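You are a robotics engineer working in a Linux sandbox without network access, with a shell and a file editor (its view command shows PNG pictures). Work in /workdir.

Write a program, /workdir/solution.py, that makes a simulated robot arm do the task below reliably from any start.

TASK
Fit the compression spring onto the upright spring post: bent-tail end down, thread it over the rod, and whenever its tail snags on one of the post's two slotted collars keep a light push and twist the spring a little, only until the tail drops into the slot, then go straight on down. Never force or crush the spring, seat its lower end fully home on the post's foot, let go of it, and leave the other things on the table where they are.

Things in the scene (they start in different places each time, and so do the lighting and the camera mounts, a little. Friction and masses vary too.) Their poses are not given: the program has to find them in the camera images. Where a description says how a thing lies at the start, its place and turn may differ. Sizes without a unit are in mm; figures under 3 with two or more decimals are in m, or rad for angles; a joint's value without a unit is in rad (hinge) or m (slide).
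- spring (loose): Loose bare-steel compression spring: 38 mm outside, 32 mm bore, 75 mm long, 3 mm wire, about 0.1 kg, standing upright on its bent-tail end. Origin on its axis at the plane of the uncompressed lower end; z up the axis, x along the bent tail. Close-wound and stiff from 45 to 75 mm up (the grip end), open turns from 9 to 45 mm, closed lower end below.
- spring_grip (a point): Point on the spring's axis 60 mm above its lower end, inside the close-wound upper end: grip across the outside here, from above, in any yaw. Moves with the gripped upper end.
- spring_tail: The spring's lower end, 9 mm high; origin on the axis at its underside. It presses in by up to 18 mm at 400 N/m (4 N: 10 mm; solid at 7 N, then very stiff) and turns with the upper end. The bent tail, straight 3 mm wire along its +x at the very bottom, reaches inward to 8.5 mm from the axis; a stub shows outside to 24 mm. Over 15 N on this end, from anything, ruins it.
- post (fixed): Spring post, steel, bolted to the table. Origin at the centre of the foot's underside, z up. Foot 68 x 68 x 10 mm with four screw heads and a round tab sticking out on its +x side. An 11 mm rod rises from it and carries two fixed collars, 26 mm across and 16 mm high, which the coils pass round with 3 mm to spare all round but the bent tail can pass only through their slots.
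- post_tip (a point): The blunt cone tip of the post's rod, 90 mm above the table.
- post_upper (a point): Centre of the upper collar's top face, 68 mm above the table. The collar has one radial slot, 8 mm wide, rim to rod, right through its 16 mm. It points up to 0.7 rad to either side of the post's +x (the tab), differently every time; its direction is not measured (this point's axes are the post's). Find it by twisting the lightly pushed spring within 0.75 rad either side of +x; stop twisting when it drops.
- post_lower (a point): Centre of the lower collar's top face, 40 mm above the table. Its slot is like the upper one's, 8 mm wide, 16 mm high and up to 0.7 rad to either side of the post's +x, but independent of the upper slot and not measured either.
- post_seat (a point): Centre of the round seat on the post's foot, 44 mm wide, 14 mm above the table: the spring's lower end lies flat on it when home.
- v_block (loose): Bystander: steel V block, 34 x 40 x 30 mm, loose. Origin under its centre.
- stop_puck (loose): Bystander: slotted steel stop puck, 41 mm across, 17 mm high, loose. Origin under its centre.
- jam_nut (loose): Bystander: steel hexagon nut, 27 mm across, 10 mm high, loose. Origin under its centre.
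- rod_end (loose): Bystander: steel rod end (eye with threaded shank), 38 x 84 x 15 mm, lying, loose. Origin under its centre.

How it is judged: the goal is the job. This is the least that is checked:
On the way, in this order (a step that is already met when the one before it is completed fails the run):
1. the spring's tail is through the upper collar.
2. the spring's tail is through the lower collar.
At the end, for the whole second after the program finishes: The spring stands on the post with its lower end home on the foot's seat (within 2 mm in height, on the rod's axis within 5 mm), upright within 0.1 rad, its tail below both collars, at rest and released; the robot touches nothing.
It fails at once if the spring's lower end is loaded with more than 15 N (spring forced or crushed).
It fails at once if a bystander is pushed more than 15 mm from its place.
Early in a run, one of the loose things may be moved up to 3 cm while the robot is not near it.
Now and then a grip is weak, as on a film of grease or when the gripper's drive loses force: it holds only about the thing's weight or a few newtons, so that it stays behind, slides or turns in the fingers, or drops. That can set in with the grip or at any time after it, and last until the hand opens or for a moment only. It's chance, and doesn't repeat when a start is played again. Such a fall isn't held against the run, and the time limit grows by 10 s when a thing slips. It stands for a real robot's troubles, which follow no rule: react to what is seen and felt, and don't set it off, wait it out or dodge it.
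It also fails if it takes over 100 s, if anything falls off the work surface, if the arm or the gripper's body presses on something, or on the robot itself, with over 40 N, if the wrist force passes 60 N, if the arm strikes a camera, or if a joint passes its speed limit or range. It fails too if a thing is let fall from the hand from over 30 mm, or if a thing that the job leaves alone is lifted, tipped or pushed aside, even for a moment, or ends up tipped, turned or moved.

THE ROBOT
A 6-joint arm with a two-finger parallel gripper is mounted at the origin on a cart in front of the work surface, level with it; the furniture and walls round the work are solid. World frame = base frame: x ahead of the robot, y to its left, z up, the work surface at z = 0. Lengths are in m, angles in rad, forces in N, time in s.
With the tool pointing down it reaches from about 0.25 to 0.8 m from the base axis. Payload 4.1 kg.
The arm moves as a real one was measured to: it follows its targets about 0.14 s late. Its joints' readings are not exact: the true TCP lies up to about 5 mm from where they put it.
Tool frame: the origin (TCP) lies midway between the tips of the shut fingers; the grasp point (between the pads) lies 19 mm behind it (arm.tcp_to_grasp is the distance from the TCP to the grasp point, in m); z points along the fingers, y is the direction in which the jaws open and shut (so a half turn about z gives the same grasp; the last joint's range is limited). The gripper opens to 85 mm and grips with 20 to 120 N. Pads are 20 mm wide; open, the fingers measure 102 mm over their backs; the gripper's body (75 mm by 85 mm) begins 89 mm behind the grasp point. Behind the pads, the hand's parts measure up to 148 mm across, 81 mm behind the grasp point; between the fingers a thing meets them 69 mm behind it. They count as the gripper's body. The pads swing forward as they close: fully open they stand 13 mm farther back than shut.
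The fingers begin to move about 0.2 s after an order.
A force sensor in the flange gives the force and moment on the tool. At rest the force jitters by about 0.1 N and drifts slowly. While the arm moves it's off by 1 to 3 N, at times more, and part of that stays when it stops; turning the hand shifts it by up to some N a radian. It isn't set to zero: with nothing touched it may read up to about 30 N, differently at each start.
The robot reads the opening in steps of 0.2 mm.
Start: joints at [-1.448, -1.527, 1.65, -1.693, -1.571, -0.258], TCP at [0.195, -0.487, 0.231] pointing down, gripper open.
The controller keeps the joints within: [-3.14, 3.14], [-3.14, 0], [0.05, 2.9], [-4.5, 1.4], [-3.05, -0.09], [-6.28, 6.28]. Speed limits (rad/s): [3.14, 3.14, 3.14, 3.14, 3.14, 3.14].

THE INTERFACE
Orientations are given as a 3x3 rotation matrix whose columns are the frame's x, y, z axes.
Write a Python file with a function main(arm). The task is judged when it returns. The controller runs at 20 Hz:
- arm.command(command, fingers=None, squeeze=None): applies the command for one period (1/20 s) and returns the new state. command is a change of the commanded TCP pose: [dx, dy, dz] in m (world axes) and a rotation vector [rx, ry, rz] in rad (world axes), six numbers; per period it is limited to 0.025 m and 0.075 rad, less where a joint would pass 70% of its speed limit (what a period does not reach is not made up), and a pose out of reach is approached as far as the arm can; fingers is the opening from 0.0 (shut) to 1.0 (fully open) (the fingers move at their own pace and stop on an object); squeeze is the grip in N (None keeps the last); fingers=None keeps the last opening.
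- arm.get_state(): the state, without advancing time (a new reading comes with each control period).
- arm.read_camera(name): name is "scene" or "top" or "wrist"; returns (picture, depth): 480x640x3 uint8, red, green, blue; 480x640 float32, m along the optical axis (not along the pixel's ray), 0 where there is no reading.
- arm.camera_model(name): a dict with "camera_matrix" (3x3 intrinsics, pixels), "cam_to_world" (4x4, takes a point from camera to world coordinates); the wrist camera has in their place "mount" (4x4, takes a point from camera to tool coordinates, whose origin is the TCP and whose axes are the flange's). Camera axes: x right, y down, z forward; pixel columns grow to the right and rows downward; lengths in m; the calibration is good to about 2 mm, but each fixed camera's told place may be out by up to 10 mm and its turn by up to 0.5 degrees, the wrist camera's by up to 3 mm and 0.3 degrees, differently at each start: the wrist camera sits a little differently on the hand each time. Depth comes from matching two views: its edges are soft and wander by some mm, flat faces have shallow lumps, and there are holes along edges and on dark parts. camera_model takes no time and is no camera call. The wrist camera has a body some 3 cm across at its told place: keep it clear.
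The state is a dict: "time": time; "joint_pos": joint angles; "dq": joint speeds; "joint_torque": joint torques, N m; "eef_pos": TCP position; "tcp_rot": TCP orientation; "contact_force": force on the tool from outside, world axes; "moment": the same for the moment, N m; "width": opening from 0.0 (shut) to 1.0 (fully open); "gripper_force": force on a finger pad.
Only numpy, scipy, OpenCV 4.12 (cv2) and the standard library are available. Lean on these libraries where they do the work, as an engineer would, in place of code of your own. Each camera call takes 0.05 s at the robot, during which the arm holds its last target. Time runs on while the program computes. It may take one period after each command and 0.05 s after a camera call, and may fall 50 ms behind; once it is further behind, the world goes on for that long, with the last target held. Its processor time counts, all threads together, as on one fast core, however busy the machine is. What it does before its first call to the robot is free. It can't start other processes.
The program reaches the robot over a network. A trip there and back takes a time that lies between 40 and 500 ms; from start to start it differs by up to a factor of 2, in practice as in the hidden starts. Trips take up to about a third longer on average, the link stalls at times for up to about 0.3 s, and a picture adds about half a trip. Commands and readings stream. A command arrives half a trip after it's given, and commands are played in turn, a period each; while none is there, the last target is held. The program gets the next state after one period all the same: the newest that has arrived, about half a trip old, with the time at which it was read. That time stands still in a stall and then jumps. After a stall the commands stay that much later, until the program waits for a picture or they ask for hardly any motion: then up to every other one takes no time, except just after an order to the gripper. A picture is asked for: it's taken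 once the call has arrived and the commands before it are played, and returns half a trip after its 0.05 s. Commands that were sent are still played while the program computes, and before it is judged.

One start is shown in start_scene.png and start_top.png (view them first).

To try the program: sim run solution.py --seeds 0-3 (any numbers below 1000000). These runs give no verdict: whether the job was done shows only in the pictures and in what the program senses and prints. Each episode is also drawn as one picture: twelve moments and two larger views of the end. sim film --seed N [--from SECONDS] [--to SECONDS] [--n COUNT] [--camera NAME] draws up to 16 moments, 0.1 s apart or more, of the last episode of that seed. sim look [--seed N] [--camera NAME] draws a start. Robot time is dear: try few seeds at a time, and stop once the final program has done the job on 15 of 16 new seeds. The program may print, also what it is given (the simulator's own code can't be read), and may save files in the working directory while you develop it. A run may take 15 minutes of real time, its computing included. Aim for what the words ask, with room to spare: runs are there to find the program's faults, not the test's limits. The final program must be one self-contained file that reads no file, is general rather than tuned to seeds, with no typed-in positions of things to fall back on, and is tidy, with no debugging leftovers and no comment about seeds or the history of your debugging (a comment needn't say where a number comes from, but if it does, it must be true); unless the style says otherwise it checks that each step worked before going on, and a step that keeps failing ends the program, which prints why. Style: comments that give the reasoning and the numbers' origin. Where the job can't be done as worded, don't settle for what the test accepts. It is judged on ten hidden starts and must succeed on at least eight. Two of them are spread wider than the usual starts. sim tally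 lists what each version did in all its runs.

View /workdir/start_scene.png

View /workdir/start_top.png

```bash
cd /workdir; ls -la; sim --help; sim run --help; sim film --help; sim look --help; nproc; python3 -V
```

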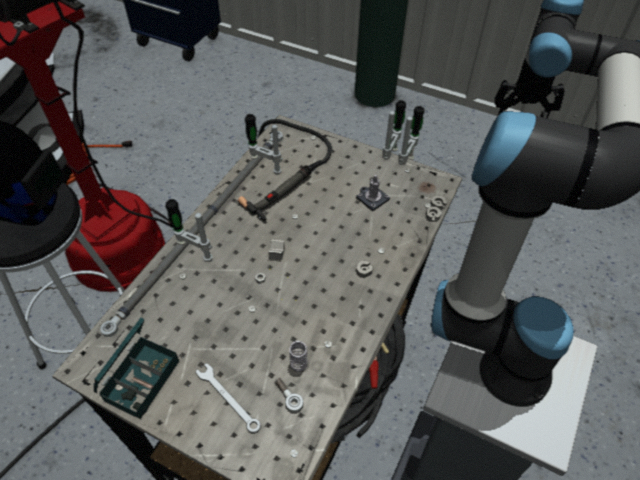

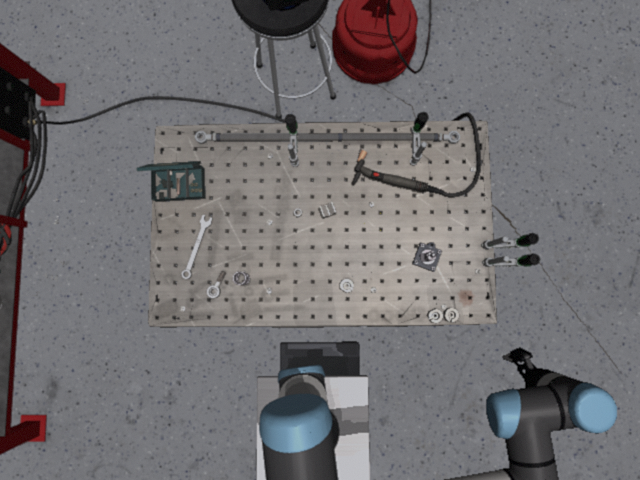

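```text
total 956
drwxr-xr-x  3 agent agent   4096 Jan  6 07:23 .
drwxr-xr-x 23 root  root    4096 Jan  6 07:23 ..
drwxr-xr-x  2 agent agent   4096 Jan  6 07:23 pics
-rw-r--r--  1 agent agent 519193 Jan  1  1970 start_scene.png
-rw-r--r--  1 agent agent 445937 Jan  1  1970 start_top.png
usage: sim [-h] {run,look,film,tally} ...

positional arguments:
  {run,look,film,tally}

options:
  -h, --help            show this help message and exit
usage: sim run [-h] [--seeds SEEDS] [--film] program

positional arguments:
  program

options:
  -h, --help     show this help message and exit
  --seeds SEEDS
  --film
usage: sim film [-h] [--seed SEED] [--from START] [--to STOP] [--n N]
                [--camera CAMERA]

options:
  -h, --help       show this help message and exit
  --seed SEED
  --from START
  --to STOP
  --n N
  --camera CAMERA
usage: sim look [-h] [--seed SEED] [--camera CAMERA]

options:
  -h, --help       show this help message and exit
  --seed SEED
  --camera CAMERA
4
Python 3.13.15
```

```bash
cd /workdir; mkdir -p dev; cat > dev/cap0.py <<'E'
import numpy as np, pickle, time
def main(arm):
    d={}
    s=arm.get_state(); print(s, arm.tcp_to_grasp, [a for a in dir(arm) if not a.startswith('_')])
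    for n in ("scene","top","wrist"):
        d[n]=(arm.read_camera(n),arm.camera_model(n)); print(n,d[n][1],arm.get_state()['time'])
    d['s']=s
    for i in range(10):
        s=arm.command([0]*6); print(s['time'],s['contact_force'])
    pickle.dump(d,open('/workdir/dev/c0_%d.pkl'%(int(abs(s['contact_force'][0])*1000)),'wb'))
E
sim run dev/cap0.py --seeds 0-2; ls dev pics
```

```text
seed 0: ran (2.53 s)
  peaks (forces smoothed over 0.04 s; joint_speed as a share of its limit): {'wrist_N': 0.03, 'joint_speed': 0.0}
  printed:
    {'time': 0.0, 'joint_pos': array([-1.4481  , -1.527096,  1.649604, -1.6932  , -1.5708  , -0.258108]), 'dq': array([ 0.00065522, -0.00051053, -0.0016196 , -0.00055963, -0.00166494,
            0.00026429]), 'joint_torque': array([ 1.74930711e-03, -2.48833668e+01, -2.29399450e+01, -2.50766731e+00,
            1.01305308e-03,  1.74443006e-03]), 'eef_pos': array([ 0.19511559, -0.48738067,  0.23115472]), 'tcp_rot': array([[ 3.71667299e-01, -9.28365994e-01, -1.64140122e-05],
           [-9.28365989e-01, -3.71667298e-01,  1.03092933e-04],
           [-1.01808524e-04, -2.30780611e-05, -9.99999995e-01]]), 'contact_force': array([  4.47617399,   7.96400246, -13.29892836]), 'moment': array([ 0.25401414, -0.02587159,  0.07107889]), 'gripper_force': 0.0, 'width': 1.0} 0.0188 ['IKError', 'camera_model', 'command', 'get_state', 'read_camera', 'tcp_to_grasp']
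    scene {'camera_matrix': array([[579.19354909,   0.        , 308.90596561],
           [  0.        , 579.19354909, 241.41268631],
           [  0.        ,   0.        ,   1.        ]]), 'cam_to_world': array([[-0.9077863 , -0.31737254,  0.27422383,  0.1326201 ],
           [-0.41916215,  0.7099433 , -0.56593604,  0.7151685 ],
           [-0.01507081, -0.62869323, -0.77750736,  1.15071968],
           [ 0.        ,  0.        ,  0.        ,  1.        ]])} 0.1667
    top {'camera_matrix': array([[474.35312346,   0.        , 322.41421453],
           [  0.        , 474.35312346, 238.43745629],
           [  0.        ,   0.        ,   1.        ]]), 'cam_to_world': array([[-1.93721354e-04, -9.92592424e-01,  1.21491736e-01,
             3.91440711e-01],
           [-9.99998705e-01, -1.80037325e-06, -1.60922995e-03,
            -3.51392786e-02],
           [ 1.59752818e-03, -1.21491891e-01, -9.92591139e-01,
             1.38782894e+00],
           [ 0.00000000e+00,  0.00000000e+00,  0.00000000e+00,
             1.00000000e+00]])} 0.3917
    wrist {'camera_matrix': array([[391.06043158,   0.        , 322.31094496],
           [  0.        , 391.06043158, 242.18381567],
           [  0.        ,   0.        ,   1.        ]]), 'mount': array([[ 7.37039521e-04, -9.65499038e-01, -2.60405578e-01,
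             7.85225834e-02],
           [ 9.99999459e-01,  9.02683445e-04, -5.16505352e-04,
             8.96599005e-03],
           [ 7.33749225e-04, -2.60405057e-01,  9.65499181e-01,
            -1.88127867e-01],
           [ 0.00000000e+00,  0.00000000e+00,  0.00000000e+00,
             1.00000000e+00]])} 0.6167
    0.6667 [  4.29902839   8.05311909 -13.23379369]
    0.7167 [  4.48025571   7.99906264 -13.23558533]
    0.7667 [  4.36299971   7.8227558  -13.38037191]
    0.8167 [  4.40523068   7.60841898 -13.43164772]
    0.8667 [  4.48177385   7.88943073 -13.55483247]
    0.9167 [  4.60767858   8.10978561 -13.22854465]
    0.9667 [  4.40662479   7.6245975  -13.21751099]
    1.0167 [  4.32070027   7.69250074 -13.50392634]
    1.0667 [  4.48768078   7.99767994 -13.24852128]
    1.1167 [  4.39674868   8.1360092  -13.34728529]
seed 1: ran (2.34 s)
  peaks (forces smoothed over 0.04 s; joint_speed as a share of its limit): {'wrist_N': 0.02, 'joint_speed': 0.0}
  printed:
    {'time': 0.0, 'joint_pos': array([-1.4481  , -1.527096,  1.649604, -1.6932  , -1.5708  , -0.258096]), 'dq': array([-3.28163041e-04,  1.82685761e-04, -1.40985873e-03, -2.69683872e-05,
            1.07150329e-03,  1.50508975e-03]), 'joint_torque': array([ 2.69897219e-03, -2.48891094e+01, -2.29377775e+01, -2.50701695e+00,
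            5.85233497e-03,  4.07084977e-03]), 'eef_pos': array([ 0.19511559, -0.48738067,  0.23115472]), 'tcp_rot': array([[ 3.71656158e-01, -9.28370454e-01, -1.64140122e-05],
           [-9.28370449e-01, -3.71656158e-01,  1.03092933e-04],
           [-1.01808801e-04, -2.30768394e-05, -9.99999995e-01]]), 'contact_force': array([ 1.00937578, -8.04805962, -3.44160495]), 'moment': array([0.02489977, 0.00713993, 0.00728308]), 'gripper_force': 0.0, 'width': 1.0} 0.0188 ['IKError', 'camera_model', 'command', 'get_state', 'read_camera', 'tcp_to_grasp']
    scene {'camera_matrix': array([[579.19354909,   0.        , 308.90596561],
           [  0.        , 579.19354909, 241.41268631],
           [  0.        ,   0.        ,   1.        ]]), 'cam_to_world': array([[-0.88360717, -0.36101705,  0.29816951,  0.15052166],
           [-0.46820024,  0.68829697, -0.55410813,  0.73472173],
           [-0.00518669, -0.62921695, -0.77721241,  1.14955798],
           [ 0.        ,  0.        ,  0.        ,  1.        ]])} 0.1333
    top {'camera_matrix': array([[474.35312346,   0.        , 322.41421453],
           [  0.        , 474.35312346, 238.43745629],
           [  0.        ,   0.        ,   1.        ]]), 'cam_to_world': array([[-0.01908483, -0.99506397,  0.09738308,  0.38626984],
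           [-0.99981567,  0.01879002, -0.00394355, -0.04431994],
           [ 0.00209426, -0.09744039, -0.99523916,  1.3801692 ],
           [ 0.        ,  0.        ,  0.        ,  1.        ]])} 0.3
    wrist {'camera_matrix': array([[391.06043158,   0.        , 322.31094496],
           [  0.        , 391.06043158, 242.18381567],
           [  0.        ,   0.        ,   1.        ]]), 'mount': array([[ 7.37039521e-04, -9.65499038e-01, -2.60405578e-01,
             7.85227084e-02],
           [ 9.99999459e-01,  9.02683445e-04, -5.16505352e-04,
             8.96479714e-03],
           [ 7.33749225e-04, -2.60405057e-01,  9.65499181e-01,
            -1.88128082e-01],
           [ 0.00000000e+00,  0.00000000e+00,  0.00000000e+00,
             1.00000000e+00]])} 0.4583
    0.5167 [ 0.68745156 -7.94778982 -3.5095248 ]
    0.5667 [ 1.0867327  -7.95879986 -3.34700605]
    0.6167 [ 1.02093653 -8.13429378 -3.30395166]
    0.6667 [ 0.80666108 -7.91622224 -3.36485028]
    0.7167 [ 0.93477435 -8.09230534 -3.32068257]
    0.7667 [ 1.12732252 -7.91884416 -3.31393325]
    0.8167 [ 0.88220853 -7.85395313 -3.50371077]
    0.8667 [ 1.08168918 -8.0736847  -3.28743251]
    0.9083 [ 1.09546815 -7.93287143 -3.65371501]
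    0.9667 [ 0.91077242 -7.86937195 -3.38820231]
seed 2: ran (2.52 s)
  peaks (forces smoothed over 0.04 s; joint_speed as a share of its limit): {'wrist_N': 0.03, 'joint_speed': 0.0}
  printed:
    {'time': 0.0, 'joint_pos': array([-1.448088, -1.527096,  1.649604, -1.6932  , -1.5708  , -0.258096]), 'dq': array([-0.0005055 , -0.00070517,  0.00070878,  0.00054529,  0.00038245,
           -0.00078135]), 'joint_torque': array([ 1.76503931e-03, -2.48929697e+01, -2.29401161e+01, -2.50775461e+00,
            1.41042304e-03, -3.16184117e-03]), 'eef_pos': array([ 0.19512144, -0.48737833,  0.23115472]), 'tcp_rot': array([[ 3.71667299e-01, -9.28365994e-01, -1.64152493e-05],
           [-9.28365989e-01, -3.71667298e-01,  1.03092736e-04],
           [-1.01808801e-04, -2.30768394e-05, -9.99999995e-01]]), 'contact_force': array([ -0.34038667,  -2.6921093 , -11.53406649]), 'moment': array([ 0.07277334, -0.17061014,  0.03912571]), 'gripper_force': 0.0, 'width': 1.0} 0.0188 ['IKError', 'camera_model', 'command', 'get_state', 'read_camera', 'tcp_to_grasp']
    scene {'camera_matrix': array([[579.19354909,   0.        , 308.90596561],
           [  0.        , 579.19354909, 241.41268631],
           [  0.        ,   0.        ,   1.        ]]), 'cam_to_world': array([[-8.88193937e-01, -3.57566885e-01,  2.88543675e-01,
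             1.26673351e-01],
           [-4.59468317e-01,  6.92067106e-01, -5.56715355e-01,
             7.18091446e-01],
           [-6.28610619e-04, -6.27047880e-01, -7.78980463e-01,
             1.15534598e+00],
           [ 0.00000000e+00,  0.00000000e+00,  0.00000000e+00,
             1.00000000e+00]])} 0.1583
    top {'camera_matrix': array([[474.35312346,   0.        , 322.41421453],
           [  0.        , 474.35312346, 238.43745629],
           [  0.        ,   0.        ,   1.        ]]), 'cam_to_world': array([[-0.02989309, -0.99233051,  0.11994397,  0.37604833],
           [-0.9995256 ,  0.03056636,  0.00377695, -0.05375742],
           [-0.00741423, -0.11977417, -0.99277348,  1.41350717],
           [ 0.        ,  0.        ,  0.        ,  1.        ]])} 0.3833
    wrist {'camera_matrix': array([[391.06043158,   0.        , 322.31094496],
           [  0.        , 391.06043158, 242.18381567],
           [  0.        ,   0.        ,   1.        ]]), 'mount': array([[ 7.37039521e-04, -9.65499038e-01, -2.60405578e-01,
             7.85219344e-02],
           [ 9.99999459e-01,  9.02683445e-04, -5.16505352e-04,
             8.96295843e-03],
           [ 7.33749225e-04, -2.60405057e-01,  9.65499181e-01,
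            -1.88128121e-01],
           [ 0.00000000e+00,  0.00000000e+00,  0.00000000e+00,
             1.00000000e+00]])} 0.6
    0.6583 [ -0.12626278  -2.67887869 -11.58882877]
    0.7 [ -0.20582084  -2.56499027 -11.54492351]
    0.75 [ -0.21559333  -2.78962778 -11.54928156]
    0.8 [ -0.5369718   -2.70961031 -11.39382665]
    0.85 [ -0.16060333  -2.91894323 -11.52511688]
    0.9 [ -0.51466163  -2.42654994 -11.29955106]
    0.95 [ -0.19963871  -2.56941394 -11.3966557 ]
    1.0 [ -0.57871169  -2.54181676 -11.37582809]
    1.05 [ -0.09080607  -2.7644533  -11.59647284]
    1.1 [ -0.17563021  -2.72114928 -11.47785219]
seed 0 drawn, picture: /workdir/pics/film_3_0.png
seed 1 drawn, picture: /workdir/pics/film_3_1.png
seed 2 drawn, picture: /workdir/pics/film_3_2.png
3 run
dev:
c0_175.pkl
c0_4396.pkl
c0_910.pkl
cap0.py

pics:
film_3_0.png
film_3_1.png
film_3_2.png
```

```bash
cd /workdir; cat > dev/v0.py <<'E'
import numpy as np,pickle,cv2,glob
rows=[]
for f in sorted(glob.glob('dev/c0_*.pkl')):
    d=pickle.load(open(f,'rb'))
    row=[]
    for n in('top','scene'):
        (im,dp),m=d[n];K=m['camera_matrix'];T=m['cam_to_world']
        v,u=np.mgrid[:480,:640]
        P=np.stack([(u-K[0,2])/K[0,0]*dp,(v-K[1,2])/K[1,1]*dp,dp],-1)@T[:3,:3].T+T[:3,3]
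        h=cv2.applyColorMap(np.clip((P[...,2]+.02)/.12*255,0,255).astype(np.uint8),cv2.COLORMAP_TURBO);h[dp==0]=0
        sl=(slice(100,350),slice(130,530)) if n=='top' else (slice(160,460),slice(40,520))
        row+=[cv2.resize(im[sl][...,::-1],(800,500),interpolation=cv2.INTER_CUBIC),cv2.resize(h[sl],(800,500),interpolation=cv2.INTER_NEAREST)]
    cv2.imwrite(f[:-4]+'.png',np.vstack([np.hstack(row[:2]),np.hstack(row[2:])]))
E
python3 dev/v0.py
```

View /workdir/dev/c0_4396.png

View /workdir/dev/c0_910.png

View /workdir/pics/film_3_2.png

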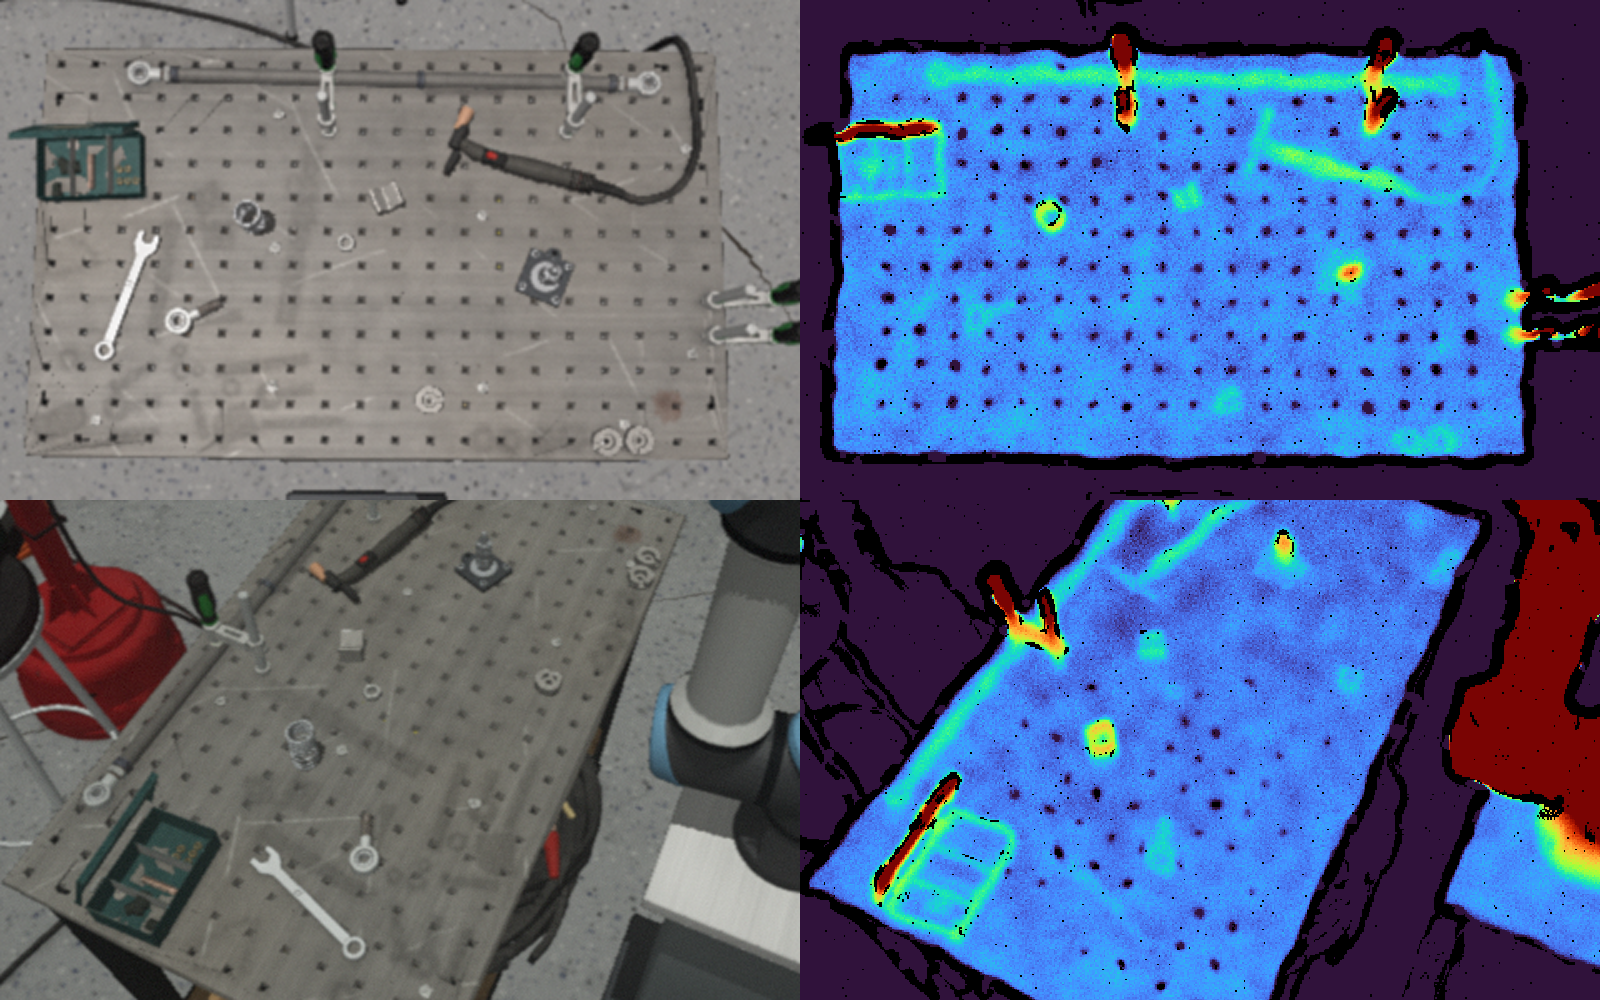

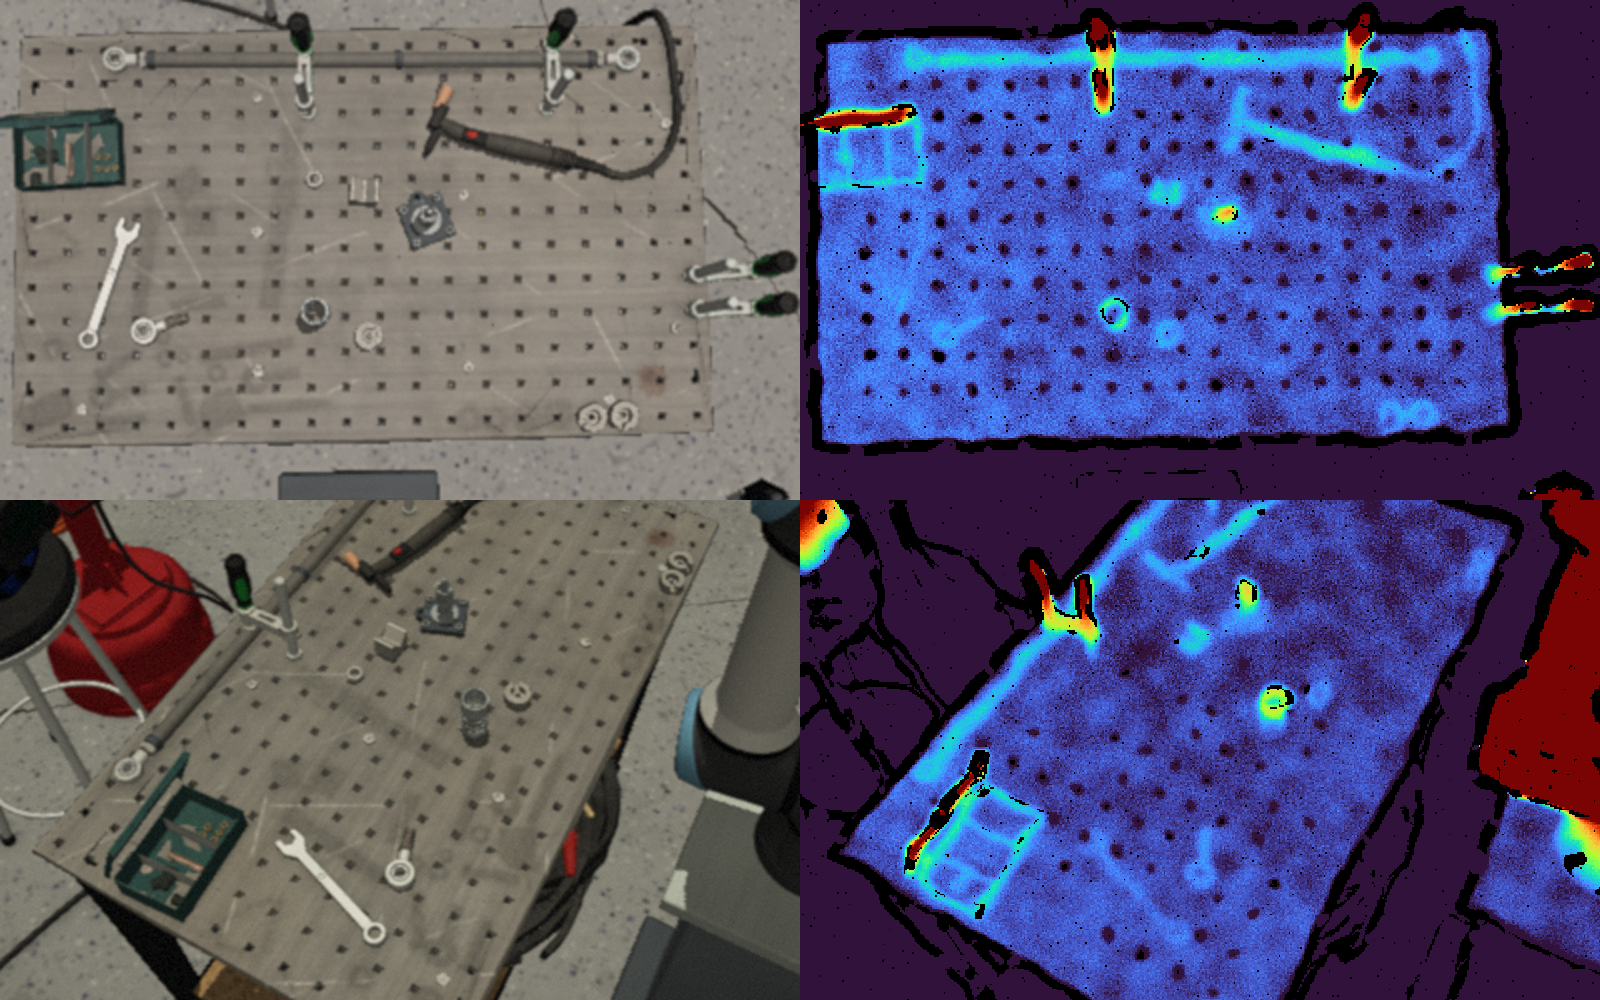

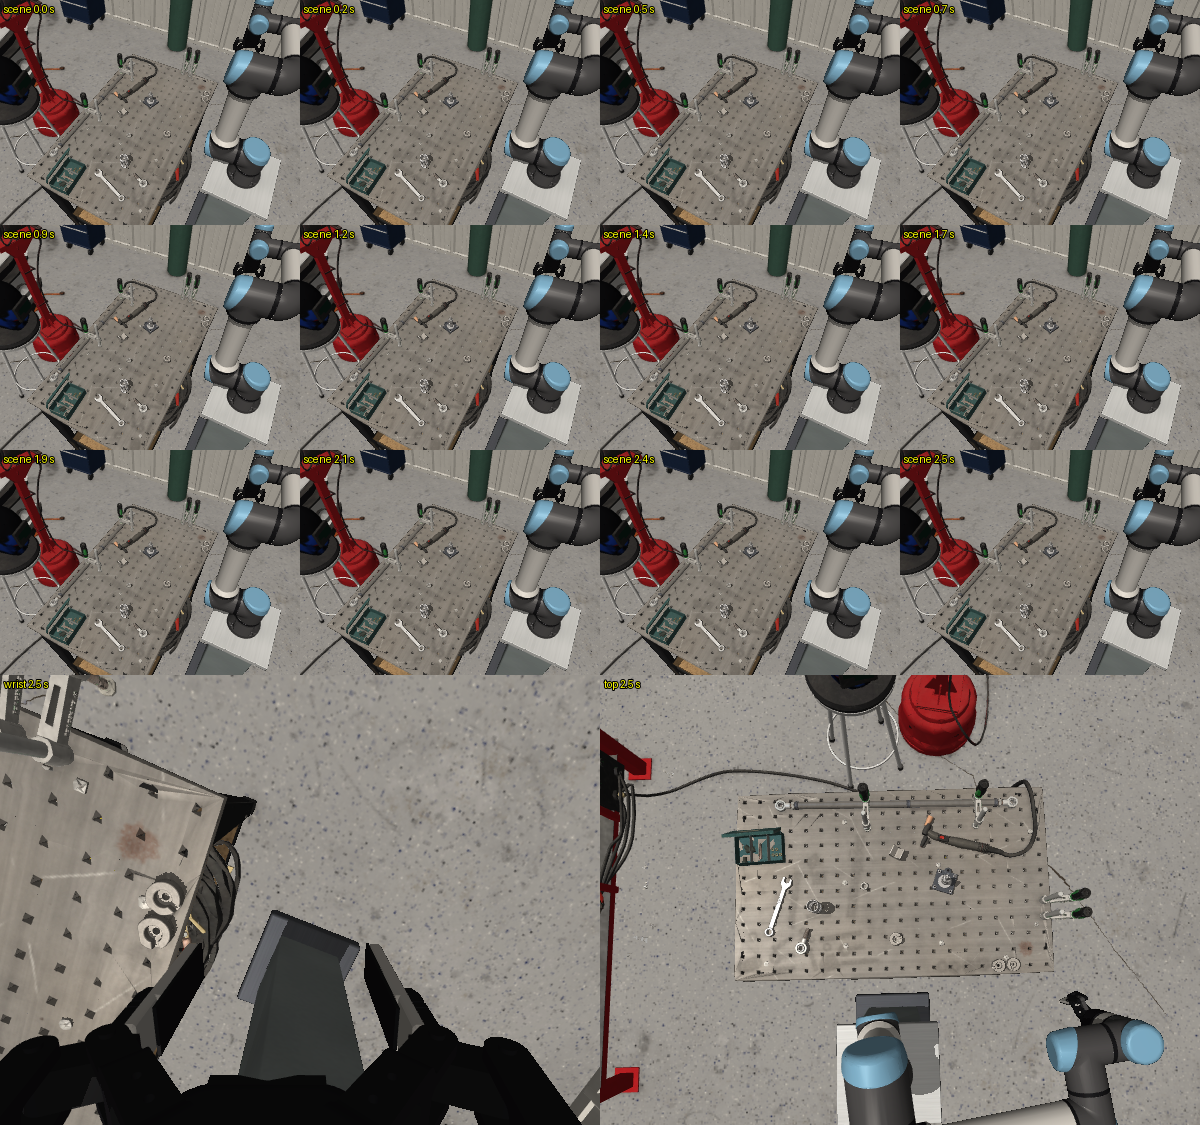

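```bash
cd /workdir; cat > dev/v1.py <<'E'
import numpy as np,pickle,cv2,glob
from scipy import ndimage as ni
for f in sorted(glob.glob('dev/c0_*.pkl')):
    d=pickle.load(open(f,'rb'));print(f)
    for n in('top','scene'):
        (im,dp),m=d[n];K=m['camera_matrix'];T=m['cam_to_world']
        v,u=np.mgrid[:480,:640]
        P=np.stack([(u-K[0,2])/K[0,0]*dp,(v-K[1,2])/K[1,1]*dp,dp],-1)@T[:3,:3].T+T[:3,3]
        ok=(dp>0)&(abs(P[...,2])<.03)&(P[...,0]>.2)&(P[...,0]<.9)&(abs(P[...,1])<.6)
        Q=P[ok];w=np.ones(len(Q),bool)
        for i in range(4):
            c=np.linalg.lstsq(np.c_[Q[w,:2],np.ones(w.sum())],Q[w,2],rcond=None)[0]
            r=Q[:,2]-Q[:,:2]@c[:2]-c[2];w=abs(r)<2*r[w].std()
        print(n,c.round(4),r[w].std().round(4),np.percentile(Q[w,:2],[.3,99.7],axis=0).round(3).T.tolist())
        H=P[...,2]-P[...,:2]@c[:2]-c[2]
        mk=(dp>0)&(H>.028)&(P[...,0]>.2)&(P[...,0]<.9)&(abs(P[...,1])<.6)
        L,k=ni.label(ni.binary_dilation(mk,iterations=2))
        for i in range(1,k+1):
            s=(L==i)&mk
            if s.sum()>10: print('   ',s.sum(),P[s][:,:2].mean(0).round(3),P[s][:,:2].std(0).round(3),np.percentile(H[s],[50,95]).round(3))
E
python3 dev/v1.py
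```

```text
dev/c0_175.pkl
top [0.0041 0.003  0.0082] 0.0033 [[0.31, 0.897], [-0.519, 0.469]]
    477 [ 0.822 -0.306] [0.032 0.011] [0.071 0.157]
    369 [0.823 0.049] [0.034 0.009] [0.07 0.16]
    270 [0.754 0.391] [0.011 0.039] [0.104 0.124]
    118 [ 0.711 -0.277] [0.014 0.047] [0.031 0.037]
    88 [ 0.599 -0.196] [0.008 0.008] [0.044 0.071]
    78 [ 0.528 -0.586] [0.005 0.005] [0.105 0.139]
    83 [ 0.528 -0.51 ] [0.006 0.009] [0.052 0.111]
    79 [0.528 0.224] [0.011 0.01 ] [0.037 0.046]
    112 [ 0.475 -0.585] [0.005 0.006] [0.108 0.134]
    99 [ 0.478 -0.509] [0.005 0.015] [0.052 0.117]
    2909 [ 0.219 -0.434] [0.013 0.046] [0.564 0.594]
    183 [0.205 0.012] [0.003 0.021] [0.215 0.236]
    1169 [ 0.208 -0.   ] [0.004 0.026] [0.599 0.631]
scene [ 0.0036  0.0084 -0.0128] 0.0031 [[0.298, 0.889], [-0.5, 0.488]]
    951 [ 0.215 -0.428] [0.014 0.05 ] [0.502 0.579]
    149 [ 0.473 -0.567] [0.006 0.019] [0.096 0.128]
    136 [ 0.527 -0.553] [0.007 0.027] [0.061 0.11 ]
    546 [ 0.82  -0.299] [0.031 0.019] [0.064 0.149]
    18 [ 0.202 -0.007] [0.002 0.013] [0.574 0.589]
    36 [ 0.469 -0.503] [0.004 0.008] [0.034 0.043]
    59 [ 0.695 -0.306] [0.005 0.014] [0.031 0.036]
    35 [ 0.725 -0.181] [0.005 0.011] [0.029 0.032]
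    159 [ 0.591 -0.184] [0.007 0.011] [0.048 0.072]
    767 [0.818 0.054] [0.031 0.027] [0.066 0.16 ]
    611 [0.757 0.4  ] [0.015 0.053] [0.069 0.12 ]
    248 [0.518 0.226] [0.012 0.014] [0.046 0.056]
    14 [0.674 0.345] [0.002 0.011] [0.03  0.031]
    18 [0.669 0.425] [0.003 0.01 ] [0.029 0.031]
dev/c0_4396.pkl
top [-0.0001  0.0007  0.002 ] 0.0034 [[0.307, 0.897], [-0.525, 0.468]]
    327 [0.834 0.048] [0.031 0.007] [0.086 0.165]
    361 [ 0.822 -0.308] [0.034 0.01 ] [0.065 0.163]
    314 [0.76  0.377] [0.012 0.041] [0.096 0.125]
    168 [ 0.719 -0.258] [0.015 0.046] [0.03  0.034]
    102 [0.645 0.159] [0.013 0.012] [0.037 0.049]
    97 [ 0.563 -0.27 ] [0.008 0.01 ] [0.05  0.074]
    98 [ 0.528 -0.587] [0.004 0.005] [0.099 0.137]
    82 [ 0.525 -0.506] [0.007 0.005] [0.047 0.078]
    15 [ 0.528 -0.533] [0.002 0.02 ] [0.124 0.135]
    60 [ 0.476 -0.588] [0.004 0.005] [0.118 0.137]
    104 [ 0.474 -0.515] [0.005 0.014] [0.055 0.124]
    3202 [ 0.219 -0.438] [0.013 0.045] [0.563 0.596]
    181 [0.205 0.014] [0.003 0.024] [0.213 0.226]
    1256 [0.208 0.003] [0.004 0.026] [0.603 0.633]
scene [-0.0025  0.0068  0.0002] 0.003 [[0.29, 0.88], [-0.511, 0.475]]
    198 [ 0.208 -0.416] [0.007 0.052] [0.556 0.568]
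    17 [ 0.211 -0.455] [0.004 0.025] [0.464 0.482]
    353 [ 0.219 -0.475] [0.016 0.031] [0.363 0.421]
    150 [ 0.515 -0.566] [0.006 0.027] [0.062 0.114]
    105 [ 0.462 -0.574] [0.004 0.02 ] [0.11  0.132]
    731 [ 0.81  -0.317] [0.033 0.028] [0.062 0.146]
    52 [ 0.217 -0.128] [0.022 0.176] [0.521 0.563]
    38 [ 0.46  -0.569] [0.004 0.019] [0.034 0.051]
    14 [ 0.451 -0.503] [0.003 0.006] [0.031 0.037]
    27 [ 0.69  -0.318] [0.005 0.01 ] [0.03  0.033]
    156 [ 0.547 -0.275] [0.01  0.012] [0.047 0.067]
    24 [ 0.716 -0.204] [0.005 0.007] [0.03  0.031]
    770 [0.814 0.042] [0.032 0.017] [0.068 0.158]
    310 [0.632 0.154] [0.013 0.014] [0.046 0.058]
    785 [0.752 0.396] [0.016 0.048] [0.076 0.119]
    11 [0.656 0.456] [0.002 0.005] [0.029 0.031]
dev/c0_910.pkl
top [ 0.0001  0.0065 -0.0078] 0.0035 [[0.294, 0.889], [-0.511, 0.483]]
    431 [ 0.813 -0.297] [0.034 0.011] [0.068 0.157]
    380 [0.813 0.062] [0.034 0.009] [0.071 0.167]
    18 [ 0.841 -0.129] [0.003 0.01 ] [0.03  0.032]
    383 [0.744 0.398] [0.012 0.038] [0.097 0.127]
    12 [ 0.728 -0.193] [0.005 0.012] [0.029 0.031]
    114 [ 0.696 -0.292] [0.007 0.024] [0.031 0.036]
    83 [ 0.607 -0.107] [0.007 0.008] [0.05  0.072]
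    87 [ 0.522 -0.58 ] [0.004 0.007] [0.113 0.139]
    77 [ 0.515 -0.497] [0.005 0.007] [0.053 0.095]
    93 [ 0.464 -0.58 ] [0.004 0.007] [0.11  0.137]
    22 [0.483 0.059] [0.004 0.008] [0.032 0.036]
    112 [ 0.462 -0.507] [0.004 0.016] [0.056 0.132]
    18 [0.455 0.043] [0.004 0.004] [0.033 0.038]
    2139 [ 0.214 -0.44 ] [0.01  0.036] [0.56  0.597]
    262 [ 0.202 -0.004] [0.001 0.015] [0.569 0.599]
scene [ 0.0031  0.0058 -0.0138] 0.0031 [[0.307, 0.896], [-0.513, 0.478]]
    822 [ 0.213 -0.405] [0.009 0.054] [0.554 0.576]
    212 [ 0.216 -0.468] [0.01  0.015] [0.376 0.402]
    650 [ 0.218 -0.108] [0.021 0.208] [0.575 0.627]
    113 [ 0.538 -0.582] [0.004 0.013] [0.088 0.126]
    119 [ 0.484 -0.575] [0.005 0.019] [0.091 0.13 ]
    511 [ 0.836 -0.316] [0.032 0.026] [0.064 0.154]
    21 [ 0.537 -0.51 ] [0.002 0.01 ] [0.033 0.039]
    43 [ 0.483 -0.507] [0.004 0.009] [0.034 0.042]
    92 [ 0.718 -0.268] [0.011 0.039] [0.031 0.035]
    11 [ 0.859 -0.189] [0.004 0.008] [0.029 0.032]
    697 [0.828 0.044] [0.03  0.023] [0.063 0.155]
    163 [ 0.617 -0.127] [0.011 0.014] [0.047 0.067]
    24 [ 0.655 -0.044] [0.007 0.005] [0.03  0.031]
    269 [0.491 0.032] [0.011 0.014] [0.048 0.06 ]
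    80 [0.203 0.027] [0.002 0.018] [0.216 0.227]
    236 [0.773 0.363] [0.014 0.023] [0.038 0.115]
    11 [0.754 0.322] [0.011 0.002] [0.029 0.031]
    266 [0.77  0.446] [0.015 0.014] [0.046 0.115]
    32 [0.685 0.362] [0.003 0.011] [0.03  0.033]
    26 [0.677 0.442] [0.001 0.012] [0.03  0.031]
```

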